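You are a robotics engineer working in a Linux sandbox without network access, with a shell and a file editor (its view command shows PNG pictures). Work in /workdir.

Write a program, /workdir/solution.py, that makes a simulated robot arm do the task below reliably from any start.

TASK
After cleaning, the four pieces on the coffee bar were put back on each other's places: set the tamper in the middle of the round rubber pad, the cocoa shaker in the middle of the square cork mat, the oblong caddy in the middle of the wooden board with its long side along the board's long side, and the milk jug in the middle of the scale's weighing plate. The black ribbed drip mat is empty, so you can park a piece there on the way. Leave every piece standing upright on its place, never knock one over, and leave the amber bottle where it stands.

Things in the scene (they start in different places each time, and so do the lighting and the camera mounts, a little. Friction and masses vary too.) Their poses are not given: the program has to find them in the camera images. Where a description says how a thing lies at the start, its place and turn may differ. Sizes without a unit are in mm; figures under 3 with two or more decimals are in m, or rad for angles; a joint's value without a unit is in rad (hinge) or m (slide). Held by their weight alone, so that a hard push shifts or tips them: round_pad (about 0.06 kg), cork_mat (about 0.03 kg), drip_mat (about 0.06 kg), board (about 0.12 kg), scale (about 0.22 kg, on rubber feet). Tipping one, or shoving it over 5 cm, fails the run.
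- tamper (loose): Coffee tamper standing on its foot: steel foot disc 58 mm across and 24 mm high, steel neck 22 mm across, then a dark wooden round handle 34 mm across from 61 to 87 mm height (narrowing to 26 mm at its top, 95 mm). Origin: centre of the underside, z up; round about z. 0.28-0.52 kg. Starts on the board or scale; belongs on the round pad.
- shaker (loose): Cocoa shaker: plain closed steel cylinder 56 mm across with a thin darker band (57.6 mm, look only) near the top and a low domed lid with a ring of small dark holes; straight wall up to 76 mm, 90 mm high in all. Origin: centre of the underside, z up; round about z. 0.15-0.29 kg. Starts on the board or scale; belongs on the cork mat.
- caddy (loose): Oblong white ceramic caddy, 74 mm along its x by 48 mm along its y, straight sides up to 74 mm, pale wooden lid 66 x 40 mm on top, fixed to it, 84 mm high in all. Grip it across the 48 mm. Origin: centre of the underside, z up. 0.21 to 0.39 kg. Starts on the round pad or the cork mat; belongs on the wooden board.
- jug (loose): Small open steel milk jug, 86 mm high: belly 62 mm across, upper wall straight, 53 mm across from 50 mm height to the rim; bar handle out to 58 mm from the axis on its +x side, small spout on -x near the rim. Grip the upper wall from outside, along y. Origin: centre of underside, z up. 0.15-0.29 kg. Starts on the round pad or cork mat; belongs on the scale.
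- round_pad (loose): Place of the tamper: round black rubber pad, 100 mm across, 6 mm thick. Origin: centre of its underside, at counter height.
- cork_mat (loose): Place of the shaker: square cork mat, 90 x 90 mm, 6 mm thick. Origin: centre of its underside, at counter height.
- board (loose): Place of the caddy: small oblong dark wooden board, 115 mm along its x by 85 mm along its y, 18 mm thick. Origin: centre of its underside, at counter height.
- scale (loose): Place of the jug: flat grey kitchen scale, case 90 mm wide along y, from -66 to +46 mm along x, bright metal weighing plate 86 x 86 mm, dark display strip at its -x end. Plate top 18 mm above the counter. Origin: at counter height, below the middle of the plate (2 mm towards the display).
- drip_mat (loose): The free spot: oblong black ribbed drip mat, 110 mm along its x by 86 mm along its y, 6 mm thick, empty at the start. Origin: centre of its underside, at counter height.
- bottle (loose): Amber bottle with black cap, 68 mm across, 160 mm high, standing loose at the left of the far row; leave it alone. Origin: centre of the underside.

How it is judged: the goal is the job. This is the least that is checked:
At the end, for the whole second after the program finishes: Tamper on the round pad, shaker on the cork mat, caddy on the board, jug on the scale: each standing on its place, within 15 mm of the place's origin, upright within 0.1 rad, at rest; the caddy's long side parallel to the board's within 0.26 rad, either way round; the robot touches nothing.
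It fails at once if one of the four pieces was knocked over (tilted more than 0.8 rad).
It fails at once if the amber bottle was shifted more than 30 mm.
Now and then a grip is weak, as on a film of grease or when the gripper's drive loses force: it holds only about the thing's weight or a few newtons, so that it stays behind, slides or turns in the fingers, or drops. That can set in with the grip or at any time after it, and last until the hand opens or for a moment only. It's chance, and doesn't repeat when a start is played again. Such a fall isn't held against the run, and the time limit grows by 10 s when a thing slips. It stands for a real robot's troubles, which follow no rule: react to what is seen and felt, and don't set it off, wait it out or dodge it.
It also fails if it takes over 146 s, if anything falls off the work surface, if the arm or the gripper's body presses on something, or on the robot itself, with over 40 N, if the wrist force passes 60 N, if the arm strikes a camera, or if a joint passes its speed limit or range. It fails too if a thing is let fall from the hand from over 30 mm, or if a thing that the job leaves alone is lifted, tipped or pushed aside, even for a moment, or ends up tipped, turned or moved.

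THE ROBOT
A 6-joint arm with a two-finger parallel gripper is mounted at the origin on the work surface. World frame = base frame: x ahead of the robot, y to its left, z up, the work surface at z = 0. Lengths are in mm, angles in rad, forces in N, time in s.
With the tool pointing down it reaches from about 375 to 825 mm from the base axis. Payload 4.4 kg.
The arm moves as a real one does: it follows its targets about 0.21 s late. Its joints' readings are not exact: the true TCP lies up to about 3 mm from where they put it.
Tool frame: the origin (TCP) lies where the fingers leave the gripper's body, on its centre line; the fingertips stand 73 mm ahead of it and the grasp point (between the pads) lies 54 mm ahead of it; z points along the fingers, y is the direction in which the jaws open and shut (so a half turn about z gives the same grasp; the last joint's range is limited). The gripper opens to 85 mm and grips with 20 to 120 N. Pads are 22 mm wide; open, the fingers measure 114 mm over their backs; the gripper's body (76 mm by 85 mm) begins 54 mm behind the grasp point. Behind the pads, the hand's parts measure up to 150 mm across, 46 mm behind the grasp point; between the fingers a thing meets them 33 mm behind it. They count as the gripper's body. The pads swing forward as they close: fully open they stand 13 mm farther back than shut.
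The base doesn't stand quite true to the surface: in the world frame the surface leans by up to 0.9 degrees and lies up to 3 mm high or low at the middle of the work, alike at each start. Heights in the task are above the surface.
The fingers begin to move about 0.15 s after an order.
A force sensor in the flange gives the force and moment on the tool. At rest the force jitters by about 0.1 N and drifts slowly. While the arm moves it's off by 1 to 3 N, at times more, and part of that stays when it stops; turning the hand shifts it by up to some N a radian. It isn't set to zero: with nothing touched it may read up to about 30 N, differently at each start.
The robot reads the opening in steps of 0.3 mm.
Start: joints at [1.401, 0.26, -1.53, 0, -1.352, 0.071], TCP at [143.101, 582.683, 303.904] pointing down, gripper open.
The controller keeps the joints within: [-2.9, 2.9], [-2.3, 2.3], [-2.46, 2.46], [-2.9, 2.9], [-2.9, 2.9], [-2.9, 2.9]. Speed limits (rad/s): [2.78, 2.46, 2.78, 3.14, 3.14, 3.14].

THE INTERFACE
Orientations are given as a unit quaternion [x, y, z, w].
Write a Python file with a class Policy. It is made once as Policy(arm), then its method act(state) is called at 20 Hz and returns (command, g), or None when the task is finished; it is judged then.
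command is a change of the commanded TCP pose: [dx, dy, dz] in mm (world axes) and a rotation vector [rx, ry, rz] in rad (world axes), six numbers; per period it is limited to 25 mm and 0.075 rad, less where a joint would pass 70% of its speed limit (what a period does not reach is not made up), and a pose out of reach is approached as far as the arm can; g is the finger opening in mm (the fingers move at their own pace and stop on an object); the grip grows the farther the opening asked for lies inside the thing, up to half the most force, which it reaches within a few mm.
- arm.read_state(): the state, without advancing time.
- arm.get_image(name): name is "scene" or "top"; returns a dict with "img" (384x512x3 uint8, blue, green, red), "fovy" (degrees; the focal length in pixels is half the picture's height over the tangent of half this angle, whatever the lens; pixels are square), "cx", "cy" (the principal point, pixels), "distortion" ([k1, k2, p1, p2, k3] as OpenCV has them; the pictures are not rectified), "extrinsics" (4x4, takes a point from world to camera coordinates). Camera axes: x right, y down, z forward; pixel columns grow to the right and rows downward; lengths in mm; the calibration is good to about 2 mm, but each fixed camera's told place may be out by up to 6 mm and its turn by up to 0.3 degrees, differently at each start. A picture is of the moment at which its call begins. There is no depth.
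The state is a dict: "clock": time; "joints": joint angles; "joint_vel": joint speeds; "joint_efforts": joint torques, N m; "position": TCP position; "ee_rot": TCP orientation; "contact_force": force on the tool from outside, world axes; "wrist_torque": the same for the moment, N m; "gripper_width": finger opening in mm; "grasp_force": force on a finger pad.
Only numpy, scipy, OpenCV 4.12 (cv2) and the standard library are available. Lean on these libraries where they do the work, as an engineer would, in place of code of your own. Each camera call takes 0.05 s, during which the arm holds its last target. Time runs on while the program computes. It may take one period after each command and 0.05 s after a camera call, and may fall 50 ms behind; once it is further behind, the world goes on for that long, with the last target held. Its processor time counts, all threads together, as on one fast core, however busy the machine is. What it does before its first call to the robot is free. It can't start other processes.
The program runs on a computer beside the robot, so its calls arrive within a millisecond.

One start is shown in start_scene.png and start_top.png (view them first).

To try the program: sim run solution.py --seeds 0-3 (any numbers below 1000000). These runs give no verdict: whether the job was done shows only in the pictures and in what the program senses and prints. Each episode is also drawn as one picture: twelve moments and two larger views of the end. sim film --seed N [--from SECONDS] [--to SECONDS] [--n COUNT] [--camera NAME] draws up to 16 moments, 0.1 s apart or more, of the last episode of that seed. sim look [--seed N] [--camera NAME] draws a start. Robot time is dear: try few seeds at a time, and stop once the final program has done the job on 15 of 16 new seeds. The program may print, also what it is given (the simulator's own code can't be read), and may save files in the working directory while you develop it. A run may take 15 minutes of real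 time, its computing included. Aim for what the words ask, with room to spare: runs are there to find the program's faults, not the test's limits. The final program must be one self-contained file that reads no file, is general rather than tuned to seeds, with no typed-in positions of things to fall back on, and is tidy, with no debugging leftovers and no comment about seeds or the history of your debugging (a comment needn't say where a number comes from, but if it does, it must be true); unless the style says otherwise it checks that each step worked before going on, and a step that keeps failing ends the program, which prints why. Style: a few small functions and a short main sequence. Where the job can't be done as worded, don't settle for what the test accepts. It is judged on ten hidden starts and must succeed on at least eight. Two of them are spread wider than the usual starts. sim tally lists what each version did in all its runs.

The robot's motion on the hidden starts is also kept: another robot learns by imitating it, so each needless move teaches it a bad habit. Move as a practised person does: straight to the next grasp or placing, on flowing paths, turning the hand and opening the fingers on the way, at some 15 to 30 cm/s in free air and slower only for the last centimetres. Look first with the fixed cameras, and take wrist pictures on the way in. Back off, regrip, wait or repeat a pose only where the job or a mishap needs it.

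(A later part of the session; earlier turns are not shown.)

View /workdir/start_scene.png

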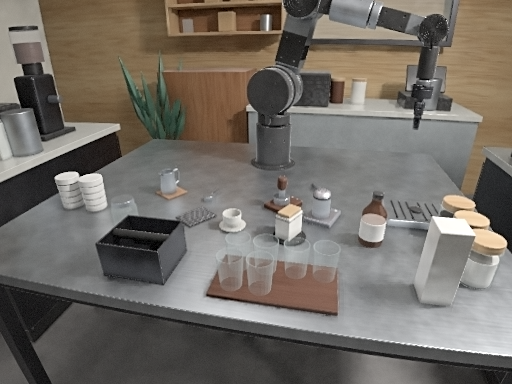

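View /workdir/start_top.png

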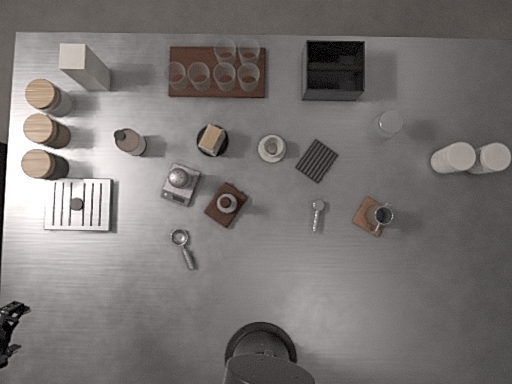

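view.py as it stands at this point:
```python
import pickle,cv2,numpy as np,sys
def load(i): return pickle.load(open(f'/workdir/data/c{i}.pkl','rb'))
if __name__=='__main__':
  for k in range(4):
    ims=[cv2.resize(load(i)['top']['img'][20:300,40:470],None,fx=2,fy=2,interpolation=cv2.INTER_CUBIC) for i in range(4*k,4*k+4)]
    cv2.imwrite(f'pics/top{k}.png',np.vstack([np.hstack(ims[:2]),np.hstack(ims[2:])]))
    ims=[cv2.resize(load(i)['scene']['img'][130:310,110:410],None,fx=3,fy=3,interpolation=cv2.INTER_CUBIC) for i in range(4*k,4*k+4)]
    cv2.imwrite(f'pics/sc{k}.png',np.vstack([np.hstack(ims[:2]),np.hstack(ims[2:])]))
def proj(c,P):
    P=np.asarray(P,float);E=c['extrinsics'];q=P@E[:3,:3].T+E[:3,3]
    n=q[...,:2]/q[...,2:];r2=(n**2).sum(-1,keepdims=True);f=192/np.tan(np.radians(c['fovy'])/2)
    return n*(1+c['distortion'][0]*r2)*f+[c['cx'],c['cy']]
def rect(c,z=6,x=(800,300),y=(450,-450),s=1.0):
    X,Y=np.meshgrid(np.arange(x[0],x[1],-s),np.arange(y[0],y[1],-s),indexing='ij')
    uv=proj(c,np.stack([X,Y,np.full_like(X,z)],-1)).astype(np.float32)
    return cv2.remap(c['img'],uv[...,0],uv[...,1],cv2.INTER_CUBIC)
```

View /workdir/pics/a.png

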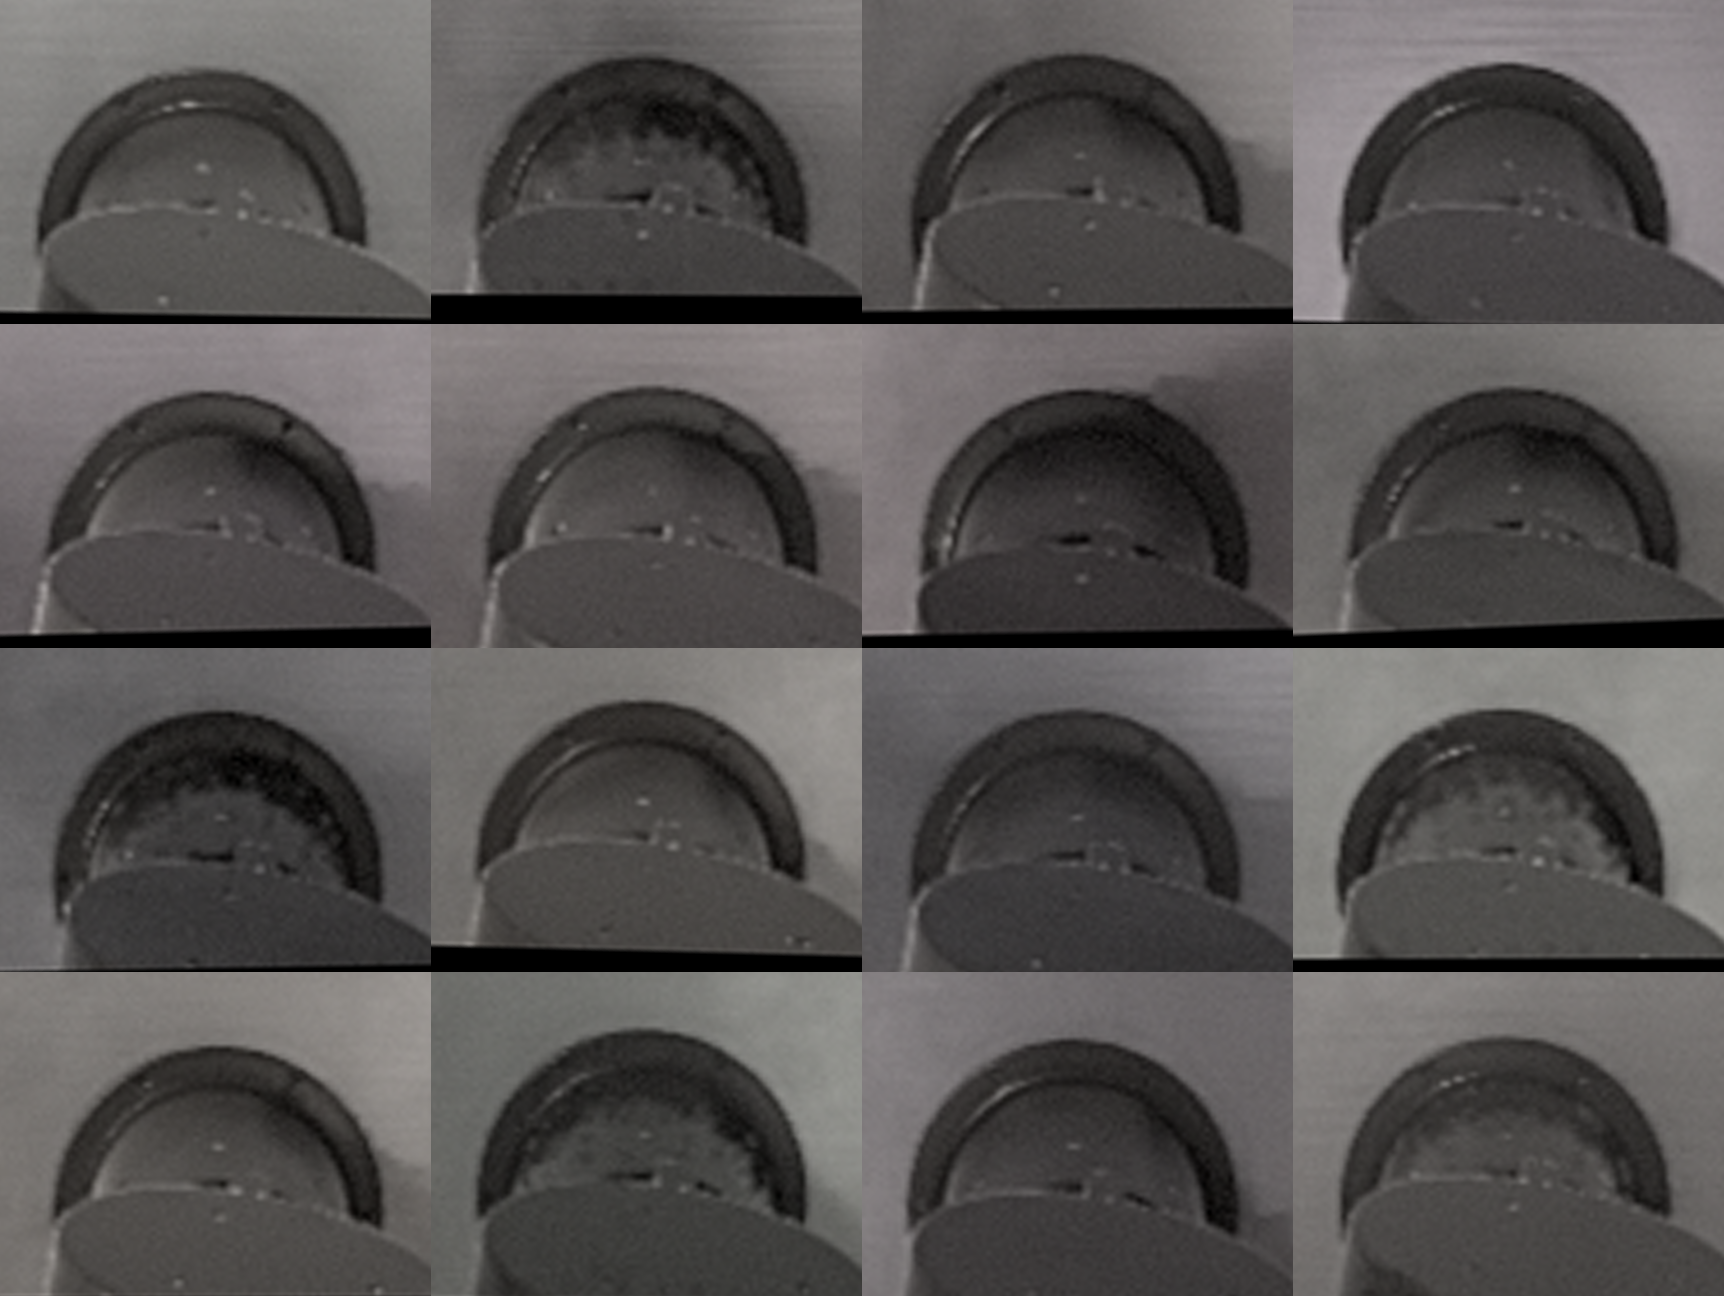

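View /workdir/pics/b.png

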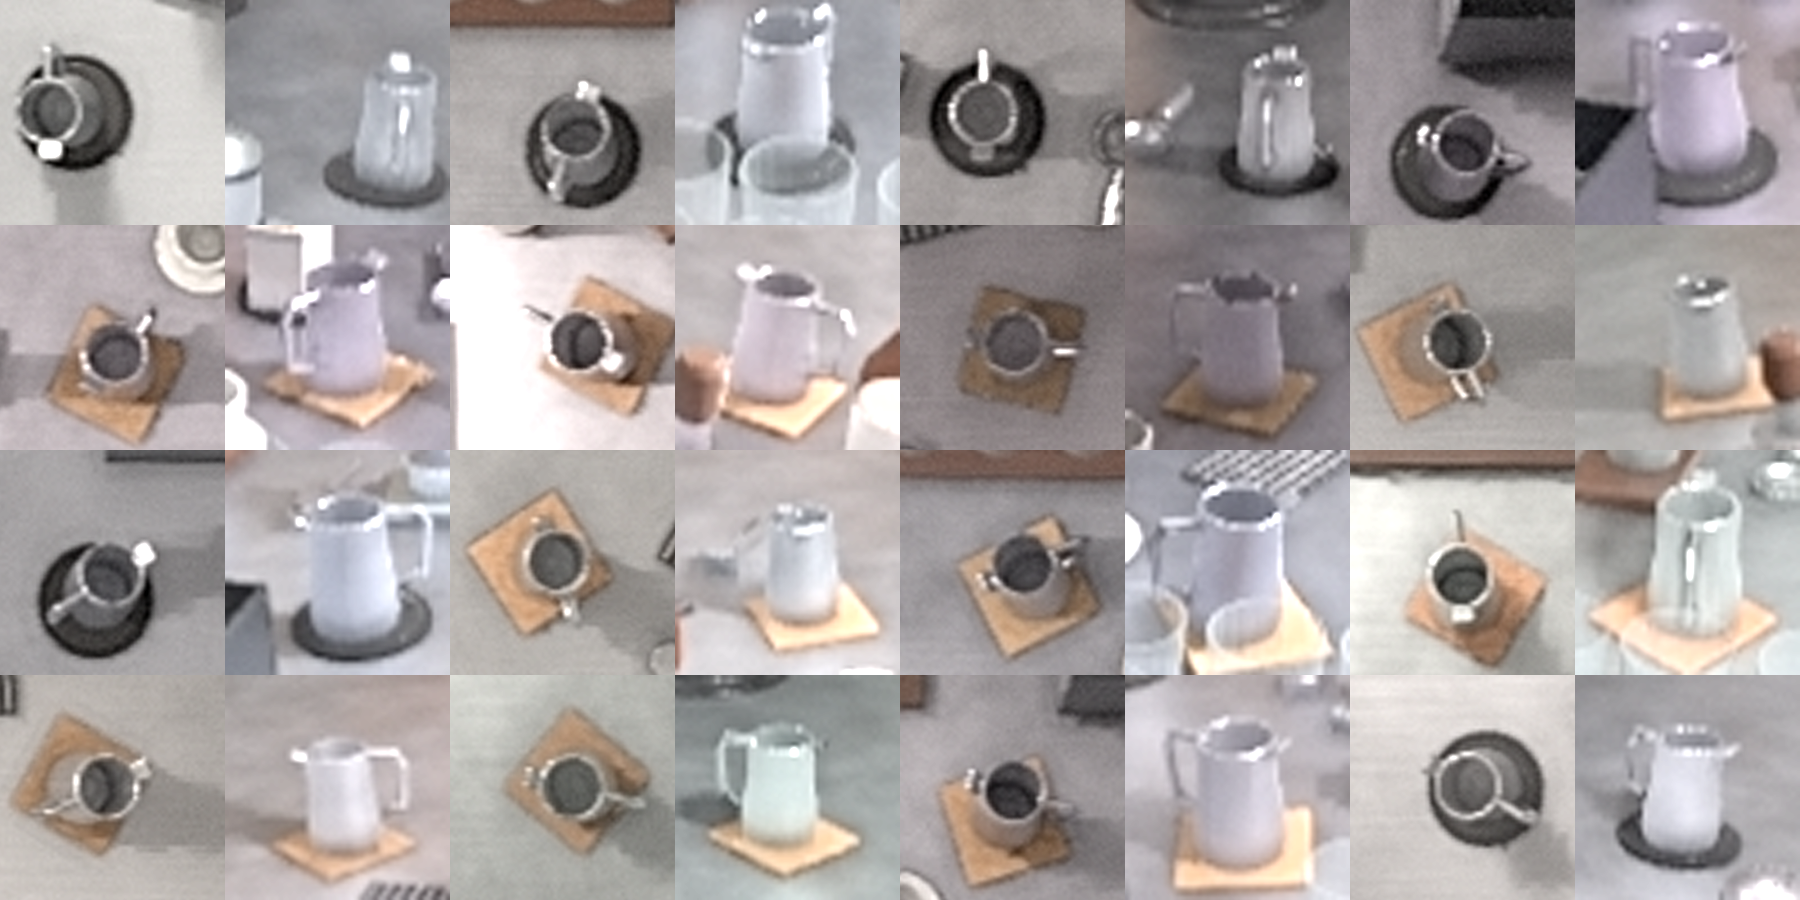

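```bash
cd /workdir; cat > per.py <<'E'
import cv2
import numpy as np
from numpy.lib.stride_tricks import sliding_window_view

def unit(a): return np.stack([np.cos(a), np.sin(a)], -1)
def turn(points, a):
    c, s = np.cos(a), np.sin(a)
    return points @ np.array([[c, s], [-s, c]])
def surface(xy): return 0*xy[...,0]

def circle(radius, n=32, arc=np.pi):
    normals = unit(np.linspace(-arc, arc, n, endpoint=False))
    return radius * normals, normals

def box(lx, ly, n=8, at=(0, 0)):
    along = np.linspace(-0.42, 0.42, n)
    side = np.stack([np.full(n, 0.5), along], 1)
    points = np.vstack([turn(side, k * np.pi / 2) for k in range(4)])
    return points * (lx, ly) + at, np.repeat(unit(np.arange(4) * np.pi / 2), n, 0)

LIGHT, WARM = 0, 1
CUES = {"dark": (LIGHT, lambda d: -d / 0.2), "bright": (LIGHT, lambda d: d / 0.2),
        "edge": (LIGHT, lambda d: abs(d) / 0.15), "warm": (WARM, lambda d: d / 0.15)}
# height, symmetry, [(cue, outline, weight)]
LOOKS = {
 "base": (12, 0, [("dark", circle(106, 48, 1.5), 1)]),
 "board": (18, np.pi, [("dark", box(115, 85), .4), ("warm", box(115, 85), .6)]),
 "round_pad": (6, 0, [("dark", circle(50), 1)]),
 "drip_mat": (6, np.pi, [("dark", box(110, 86), 1)]),
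 "cork_mat": (6, np.pi / 2, [("warm", box(90, 90), 1)]),
 "scale": (17, 2 * np.pi, [("edge", box(112, 90, at=(-10, 0)), .5), ("dark", box(15, 38, 3, (-55, -9)), .5)]),
 "bottle": (160, 0, [("dark", circle(15, 16), 1)]),
 "cup": (10, 0, [("bright", circle(43), 1)]),
 "tamper": (87, 0, [("warm", circle(17), .6), ("dark", circle(17), .4)]),
 "shaker": (74, 0, [("edge", circle(28.5), 1)]),
 "caddy": (84, np.pi, [("warm", box(66, 40), 1)]),
 "jug": (86, 0, [("dark", circle(23), .6), ("bright", circle(28), .4)]),
}

class View:
    def __init__(self, shots, shift=(0, 0)):
        self.cam, self.shift = shots[0], np.array(shift, float)
        logs = np.log(np.mean([s["img"] for s in shots], 0, dtype=np.float32) + 12)
        self.maps = np.dstack([logs.mean(2), logs[..., 2] - logs[..., 0]])

    def sample(self, xy, height):
        cam = self.cam
        world = np.concatenate([xy + self.shift, (surface(xy) + height)[..., None]], -1)
        q = world @ cam["extrinsics"][:3, :3].T + cam["extrinsics"][:3, 3]
        n = q[..., :2] / q[..., 2:]
        focal = self.maps.shape[0] / 2 / np.tan(np.radians(cam["fovy"]) / 2)
        uv = n * (1 + cam["distortion"][0] * (n * n).sum(-1, keepdims=True)) * focal + (cam["cx"], cam["cy"])
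        return cv2.remap(self.maps, uv.astype(np.float32), None, cv2.INTER_LINEAR, borderMode=cv2.BORDER_REPLICATE)

    def scores(self, name, floor, centre, span, step, yaws, fine=False):
        height, _, cues = LOOKS[name]
        gap = 2 if fine else max(3, step)
        half = np.ceil(np.broadcast_to(span, 2) / step).astype(int)
        rim = int((max(np.hypot(*o[0].T).max() for _, o, _ in cues) + gap) / step) + 2
        grid = centre + step * np.moveaxis(np.mgrid[-half[0] - rim:half[0] + rim + 1, -half[1] - rim:half[1] + rim + 1], 0, -1)
        flat = np.ascontiguousarray(np.moveaxis(self.sample(grid, floor + height), -1, 0))
        windows = sliding_window_view(flat, 2 * half + 1, (1, 2))
        total = np.zeros((len(yaws), *(2 * half + 1)), np.float32)
        for k, yaw in enumerate(yaws):
            for cue, (points, normals), weight in cues:
                channel, contrast = CUES[cue]
                a, b = (np.rint(turn(points + s * gap * normals, yaw) / step).astype(int).T + rim for s in (-1, 1))
                d = contrast(windows[channel, a[0], a[1]] - windows[channel, b[0], b[1]])
                total[k] += weight * (np.arcsinh(d) if fine else np.clip(d, -1, 1)).mean(0)
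        return total, grid[rim:-rim, rim:-rim]

    def find(self, name, floor, centre, span, allowed=None):
        period = LOOKS[name][1]
        step = 4 if np.max(span) > 150 else 2
        yaws = np.arange(0, period, np.pi / 18) if period else [0.0]
        total, grid = self.scores(name, floor, centre, span, step, yaws)
        if allowed: total = np.where(allowed(grid), total, -1)
        k, i, j = np.unravel_index(total.argmax(), total.shape)
        self.second = total.max(0)[np.linalg.norm(grid-grid[i,j],axis=-1)>(50 if step==4 else 8)].max()
        yaws = yaws[k] + np.linspace(-0.15, 0.15, 13) if period else [0.0]
        total2, grid = self.scores(name, floor, grid[i, j], 5, 0.7, yaws, True)
        k, i, j = np.unravel_index(total2.argmax(), total2.shape)
        return grid[i, j], yaws[k], float(total.max())

    def handle(self, xy, floor):
        angles = np.radians(np.arange(0, 360, 3))
        def ridge(radii, height, width):
            along = unit(angles)[:, None] * radii[:, None]
            across = unit(angles + np.pi / 2)[:, None] * width
            mid, left, right = (self.sample(xy + along + s * across, floor + height) for s in (0, 1, -1))
            a, b = mid - left, mid - right
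            r = np.maximum(np.minimum(a, b), np.minimum(-a, -b)).clip(0, 0.4)
            return r.sum(-1).mean(1)
        s = ridge(np.arange(32, 57, 2.), 78, 6) + 0.5 * ridge(-np.arange(30, 39, 2.), 84, 12)
        self.hs = s
        return angles[s.argmax()]
E
cat > t1.py <<'E'
from view import *; from per import *; import time,glob
N=len(glob.glob('data/c*.pkl'));R={};tiles=[]
for i in range(N):
    d=load(i);t=time.process_time();v=View([d['top'],d['top2']]);r={};out=f'{i:2d} '
    v.shift,_,s=v.find('base',0,np.zeros(2),20);out+=f'{v.shift.round(1)} '
    for n in ['board','round_pad','drip_mat','cork_mat','scale','cup']:
        def al(g):
            rr=np.linalg.norm(g,axis=-1);m=(rr>380)&(rr<830)
            for p in r.values(): m&=np.linalg.norm(g-p[0],axis=-1)>70
            return m
        r[n]=v.find(n,0,np.array([490,0]),(290,480),al)+(0,);out+=f'{n[:3]} {r[n][2]:.2f}/{v.second:.2f} '
    for ps,pl in ((('tamper','shaker'),('board','scale')),(('caddy','jug'),('round_pad','cork_mat'))):
        f={(a,b):v.find(a,LOOKS[b][0],r[b][0],24)+(LOOKS[b][0],) for a in ps for b in pl}
        o=max((pl,pl[::-1]),key=lambda o:sum(f[a,b][2] for a,b in zip(ps,o)))
        for a,b,c in zip(ps,o,o[::-1]): r[a]=f[a,b];out+=f'{a[:3]} {f[a,b][2]:.2f}/{f[a,c][2]:.2f}({np.linalg.norm(r[a][0]-r[b][0]):.0f}) '
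    j=r['jug'];h=v.handle(j[0],6);r['jug']=(j[0],h,j[2],6)
    far=abs(np.sin(np.radians(np.arange(0,360,3))-h))>.35
    print(out,f'h {v.hs.max():.2f}/{v.hs[far].max():.2f} {time.process_time()-t:.1f}s');R[i]=(r,v.shift)
    im=cv2.resize(d['top']['img'],None,fx=3,fy=3,interpolation=cv2.INTER_CUBIC)
    for n,(p,y,s,fl) in r.items():
        pts=np.vstack([c[1][0] for c in LOOKS[n][2]]+([[[40,0],[50,0],[58,0]]] if n=='jug' else []))
        w=turn(pts,y)+p+v.shift
        for u in proj(d['top'],np.c_[w,np.full(len(w),fl+LOOKS[n][0])]): cv2.circle(im,tuple(np.rint(u*3+1).astype(int)),1,(0,255,0) if fl else (255,100,0),-1)
    tiles.append(im[270:820,300:1250])
pickle.dump(R,open('R.pkl','wb'))
for k in range(0,N,6):
    T=(tiles[k:k+6]+[tiles[0]*0]*6)[:6];cv2.imwrite(f'pics/d{k//6}.png',np.vstack([np.hstack(T[j:j+2]) for j in (0,2,4)]))
print(np.mean([r[1] for r in R.values()],0),np.std([r[1] for r in R.values()],0))
E
python3 t1.py
```

View /workdir/pics/d0.png

```text
 0 [-0.6  8.7] boa 0.91/0.45 rou 0.98/0.54 dri 0.82/0.66 cor 0.86/0.39 sca 0.82/0.69 cup 0.73/0.41 tam 0.79/0.19(15) sha 0.91/1.00(9) cad 0.54/0.13(6) jug 0.72/0.20(3)  h 0.34/0.27 0.7s
 1 [7.4 2.1] boa 0.96/0.50 rou 0.92/0.66 dri 1.00/0.56 cor 0.89/0.34 sca 0.87/0.75 cup 0.94/0.54 tam 0.94/0.38(5) sha 1.00/0.84(3) cad 0.63/0.11(9) jug 0.62/0.28(1)  h 0.35/0.16 0.5s
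 2 [8.7 0. ] boa 0.93/0.50 rou 0.97/0.70 dri 1.00/0.64 cor 0.77/0.31 sca 0.88/0.71 cup 0.99/0.47 tam 0.63/0.20(7) sha 0.92/0.96(4) cad 0.60/0.16(10) jug 0.90/0.21(7)  h 0.54/0.19 0.5s
 3 [2.7 2.8] boa 0.86/0.45 rou 0.91/0.75 dri 0.86/0.62 cor 0.83/0.26 sca 0.87/0.77 cup 0.99/0.44 tam 0.97/0.38(10) sha 0.98/0.86(20) cad 0.48/0.05(13) jug 0.82/0.19(7)  h 0.26/0.19 0.6s
 4 [0.  2.1] boa 0.99/0.53 rou 0.96/0.60 dri 0.84/0.65 cor 0.87/0.40 sca 0.85/0.81 cup 0.95/0.54 tam 0.59/0.18(11) sha 0.54/0.91(19) cad 0.63/0.48(10) jug 0.74/0.27(5)  h 0.31/0.12 0.5s
 5 [ 3.4 -4.6] boa 0.81/0.55 rou 0.78/0.70 dri 0.75/0.63 cor 0.84/0.34 sca 0.86/0.75 cup 0.97/0.43 tam 0.60/0.19(3) sha 0.94/0.91(3) cad 0.61/0.49(9) jug 0.74/0.19(6)  h 0.46/0.15 0.6s
 6 [ 2.1 -4.6] boa 0.84/0.55 rou 0.82/0.66 dri 0.85/0.73 cor 0.88/0.31 sca 0.83/0.72 cup 0.87/0.41 tam 0.52/0.21(4) sha 0.87/0.93(11) cad 0.68/0.41(3) jug 0.83/0.22(1)  h 0.41/0.12 0.6s
 7 [ 2.7 -3.9] boa 0.93/0.43 rou 0.81/0.59 dri 0.87/0.61 cor 0.75/0.35 sca 0.86/0.77 cup 1.00/0.40 tam 0.77/0.27(7) sha 0.95/0.96(6) cad 0.67/0.37(7) jug 0.86/0.23(2)  h 0.32/0.24 0.6s
 8 [ 3.4 -1.9] boa 0.81/0.59 rou 0.99/0.55 dri 0.82/0.62 cor 0.84/0.33 sca 0.87/0.74 cup 0.94/0.46 tam 1.00/0.18(1) sha 0.91/0.86(8) cad 0.70/0.08(6) jug 0.76/0.38(7)  h 0.53/0.22 0.6s
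 9 [10.1  3.4] boa 0.87/0.50 rou 0.84/0.58 dri 0.95/0.68 cor 0.82/0.37 sca 0.89/0.72 cup 0.85/0.42 tam 0.97/0.55(9) sha 0.96/0.83(13) cad 0.81/0.55(7) jug 0.85/0.21(1)  h 0.22/0.13 0.7s
10 [4.1 0.7] boa 0.86/0.44 rou 0.64/0.63 dri 0.92/0.57 cor 0.72/0.39 sca 0.87/0.72 cup 0.41/0.40 tam 0.55/0.25(6) sha 0.89/0.89(8) cad 0.46/0.09(22) jug 0.58/0.60(5)  h 0.13/0.08 0.7s
11 [4.7 4.8] boa 0.92/0.50 rou 0.76/0.63 dri 0.95/0.56 cor 0.80/0.40 sca 0.86/0.77 cup 0.79/0.49 tam 0.85/0.18(6) sha 0.82/1.00(9) cad 0.76/0.50(8) jug 0.74/0.35(8)  h 0.33/0.08 0.7s
12 [-4.  -2.6] boa 0.94/0.49 rou 0.67/0.64 dri 0.93/0.69 cor 0.74/0.34 sca 0.74/0.71 cup 0.88/0.50 tam 0.62/0.25(2) sha 0.94/0.99(15) cad 0.70/0.56(4) jug 0.82/0.20(4)  h 0.30/0.10 0.7s
13 [6.7 2.7] boa 0.90/0.47 rou 0.67/0.65 dri 0.98/0.70 cor 0.87/0.33 sca 0.88/0.71 cup 0.84/0.44 tam 0.84/0.33(8) sha 0.99/0.79(7) cad 0.80/0.47(2) jug 0.80/0.24(4)  h 0.41/0.06 0.7s
14 [0.7 3.4] boa 0.83/0.45 rou 0.73/0.68 dri 0.66/0.53 cor 0.70/0.43 sca 0.75/0.71 cup 0.87/0.50 tam 0.44/0.36(26) sha 0.91/0.73(16) cad 0.11/0.55(17) jug 0.78/0.24(10)  h 0.18/0.11 0.6s
15 [2.1 2. ] boa 0.69/0.51 rou 0.94/0.53 dri 0.98/0.52 cor 0.87/0.38 sca 0.83/0.73 cup 0.44/0.36 tam 0.90/0.31(6) sha 0.75/0.86(9) cad 0.64/0.07(10) jug 0.98/0.28(4)  h 0.36/0.07 0.5s
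[3.3875  0.94375] [3.50015625 3.5701836 ]
```

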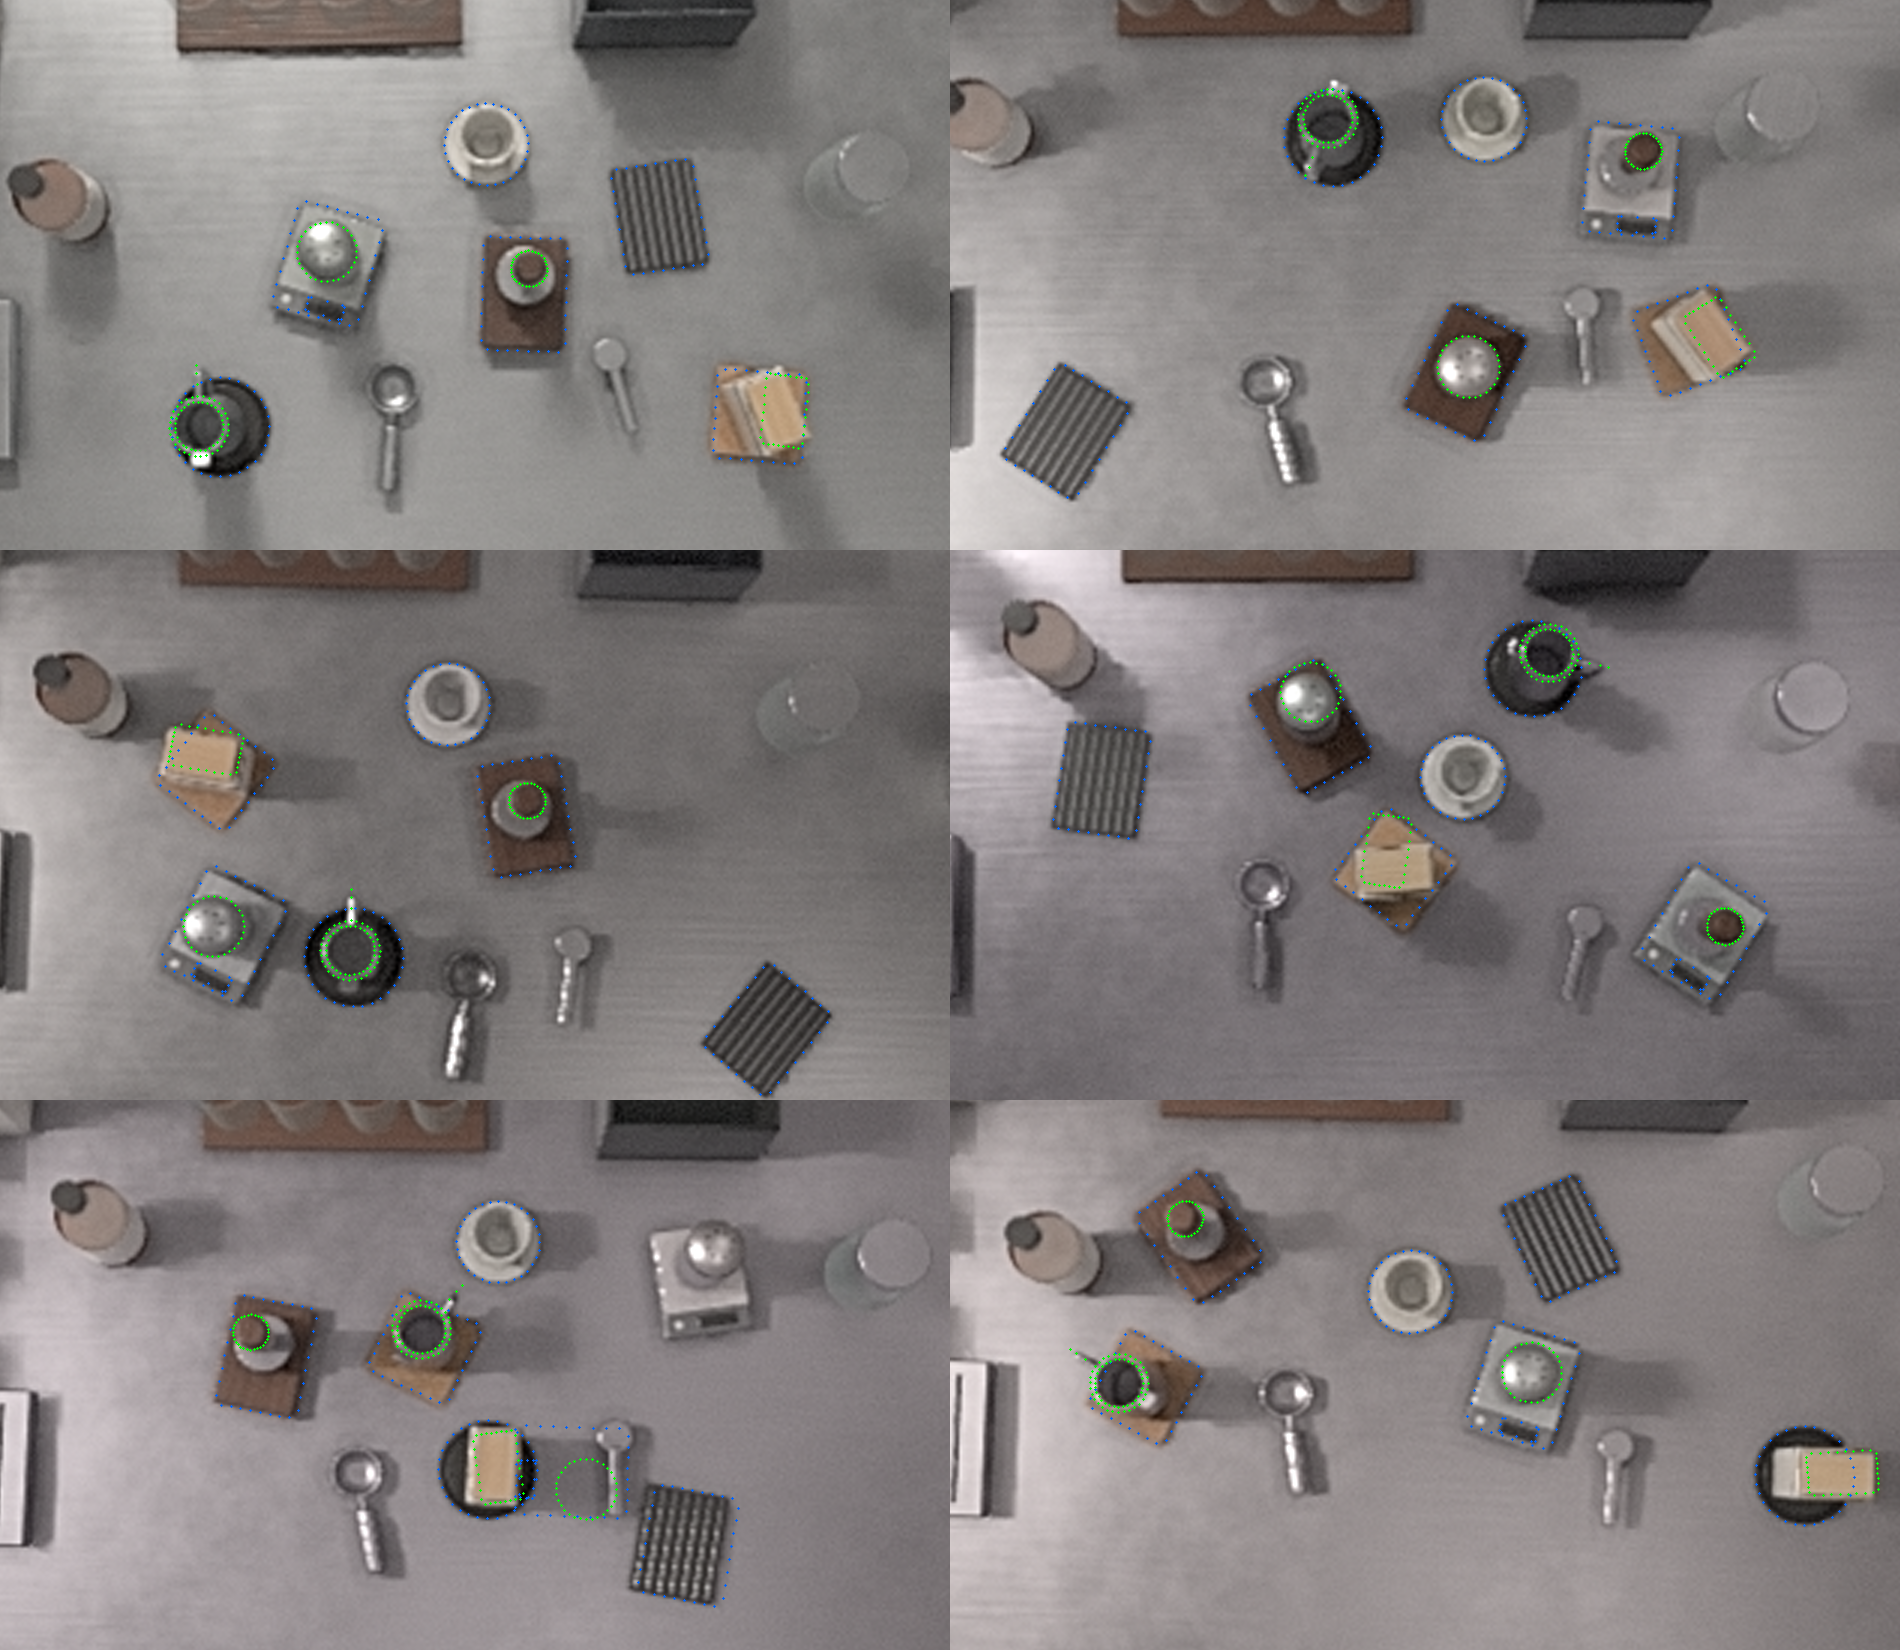

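```bash
cd /workdir; cat > t2.py <<'E'
from view import *; from per import *
R=pickle.load(open('R.pkl','rb'))
def avg(d,n):
    c=dict(d[n]);c['img']=((d[n]['img'].astype(int)+d[n+'2']['img'])//2).astype(np.uint8);return c
rows=[]
for n,z in (('caddy',90),('shaker',90),('tamper',100)):
    ims=[]
    for i in range(16):
        x,y=R[i][0][n][0]+R[i][1]
        ims.append(cv2.convertScaleAbs(rect(avg(load(i),'top'),z=z,x=(x+66,x-65.9),y=(y+66,y-65.9),s=.6),alpha=1.25))
    rows+=[np.hstack(ims[:8]),np.hstack(ims[8:])]
S=[]
for i in range(16):
    d=load(i);v=View([d['top'],d['top2']],R[i][1]);p,y,_,_=R[i][0]['scale']
    g=np.moveaxis(np.mgrid[-88:88:.8,-88:88:.8],0,-1)
    m=v.sample(turn(g,y)+p,17)[...,0];S.append(np.clip((m-np.median(m))*150+128,0,255))
S[4]=np.median(S,0)
S=[np.dstack([s]*3).astype(np.uint8) for s in S]
rows+=[np.hstack(S[:8]),np.hstack(S[8:])]
cv2.imwrite('pics/a.png',np.vstack(rows))
cv2.imwrite('pics/b.png',cv2.resize(S[4],None,fx=4,fy=4))
E
python3 t2.py
```

View /workdir/pics/a.png

View /workdir/pics/b.png

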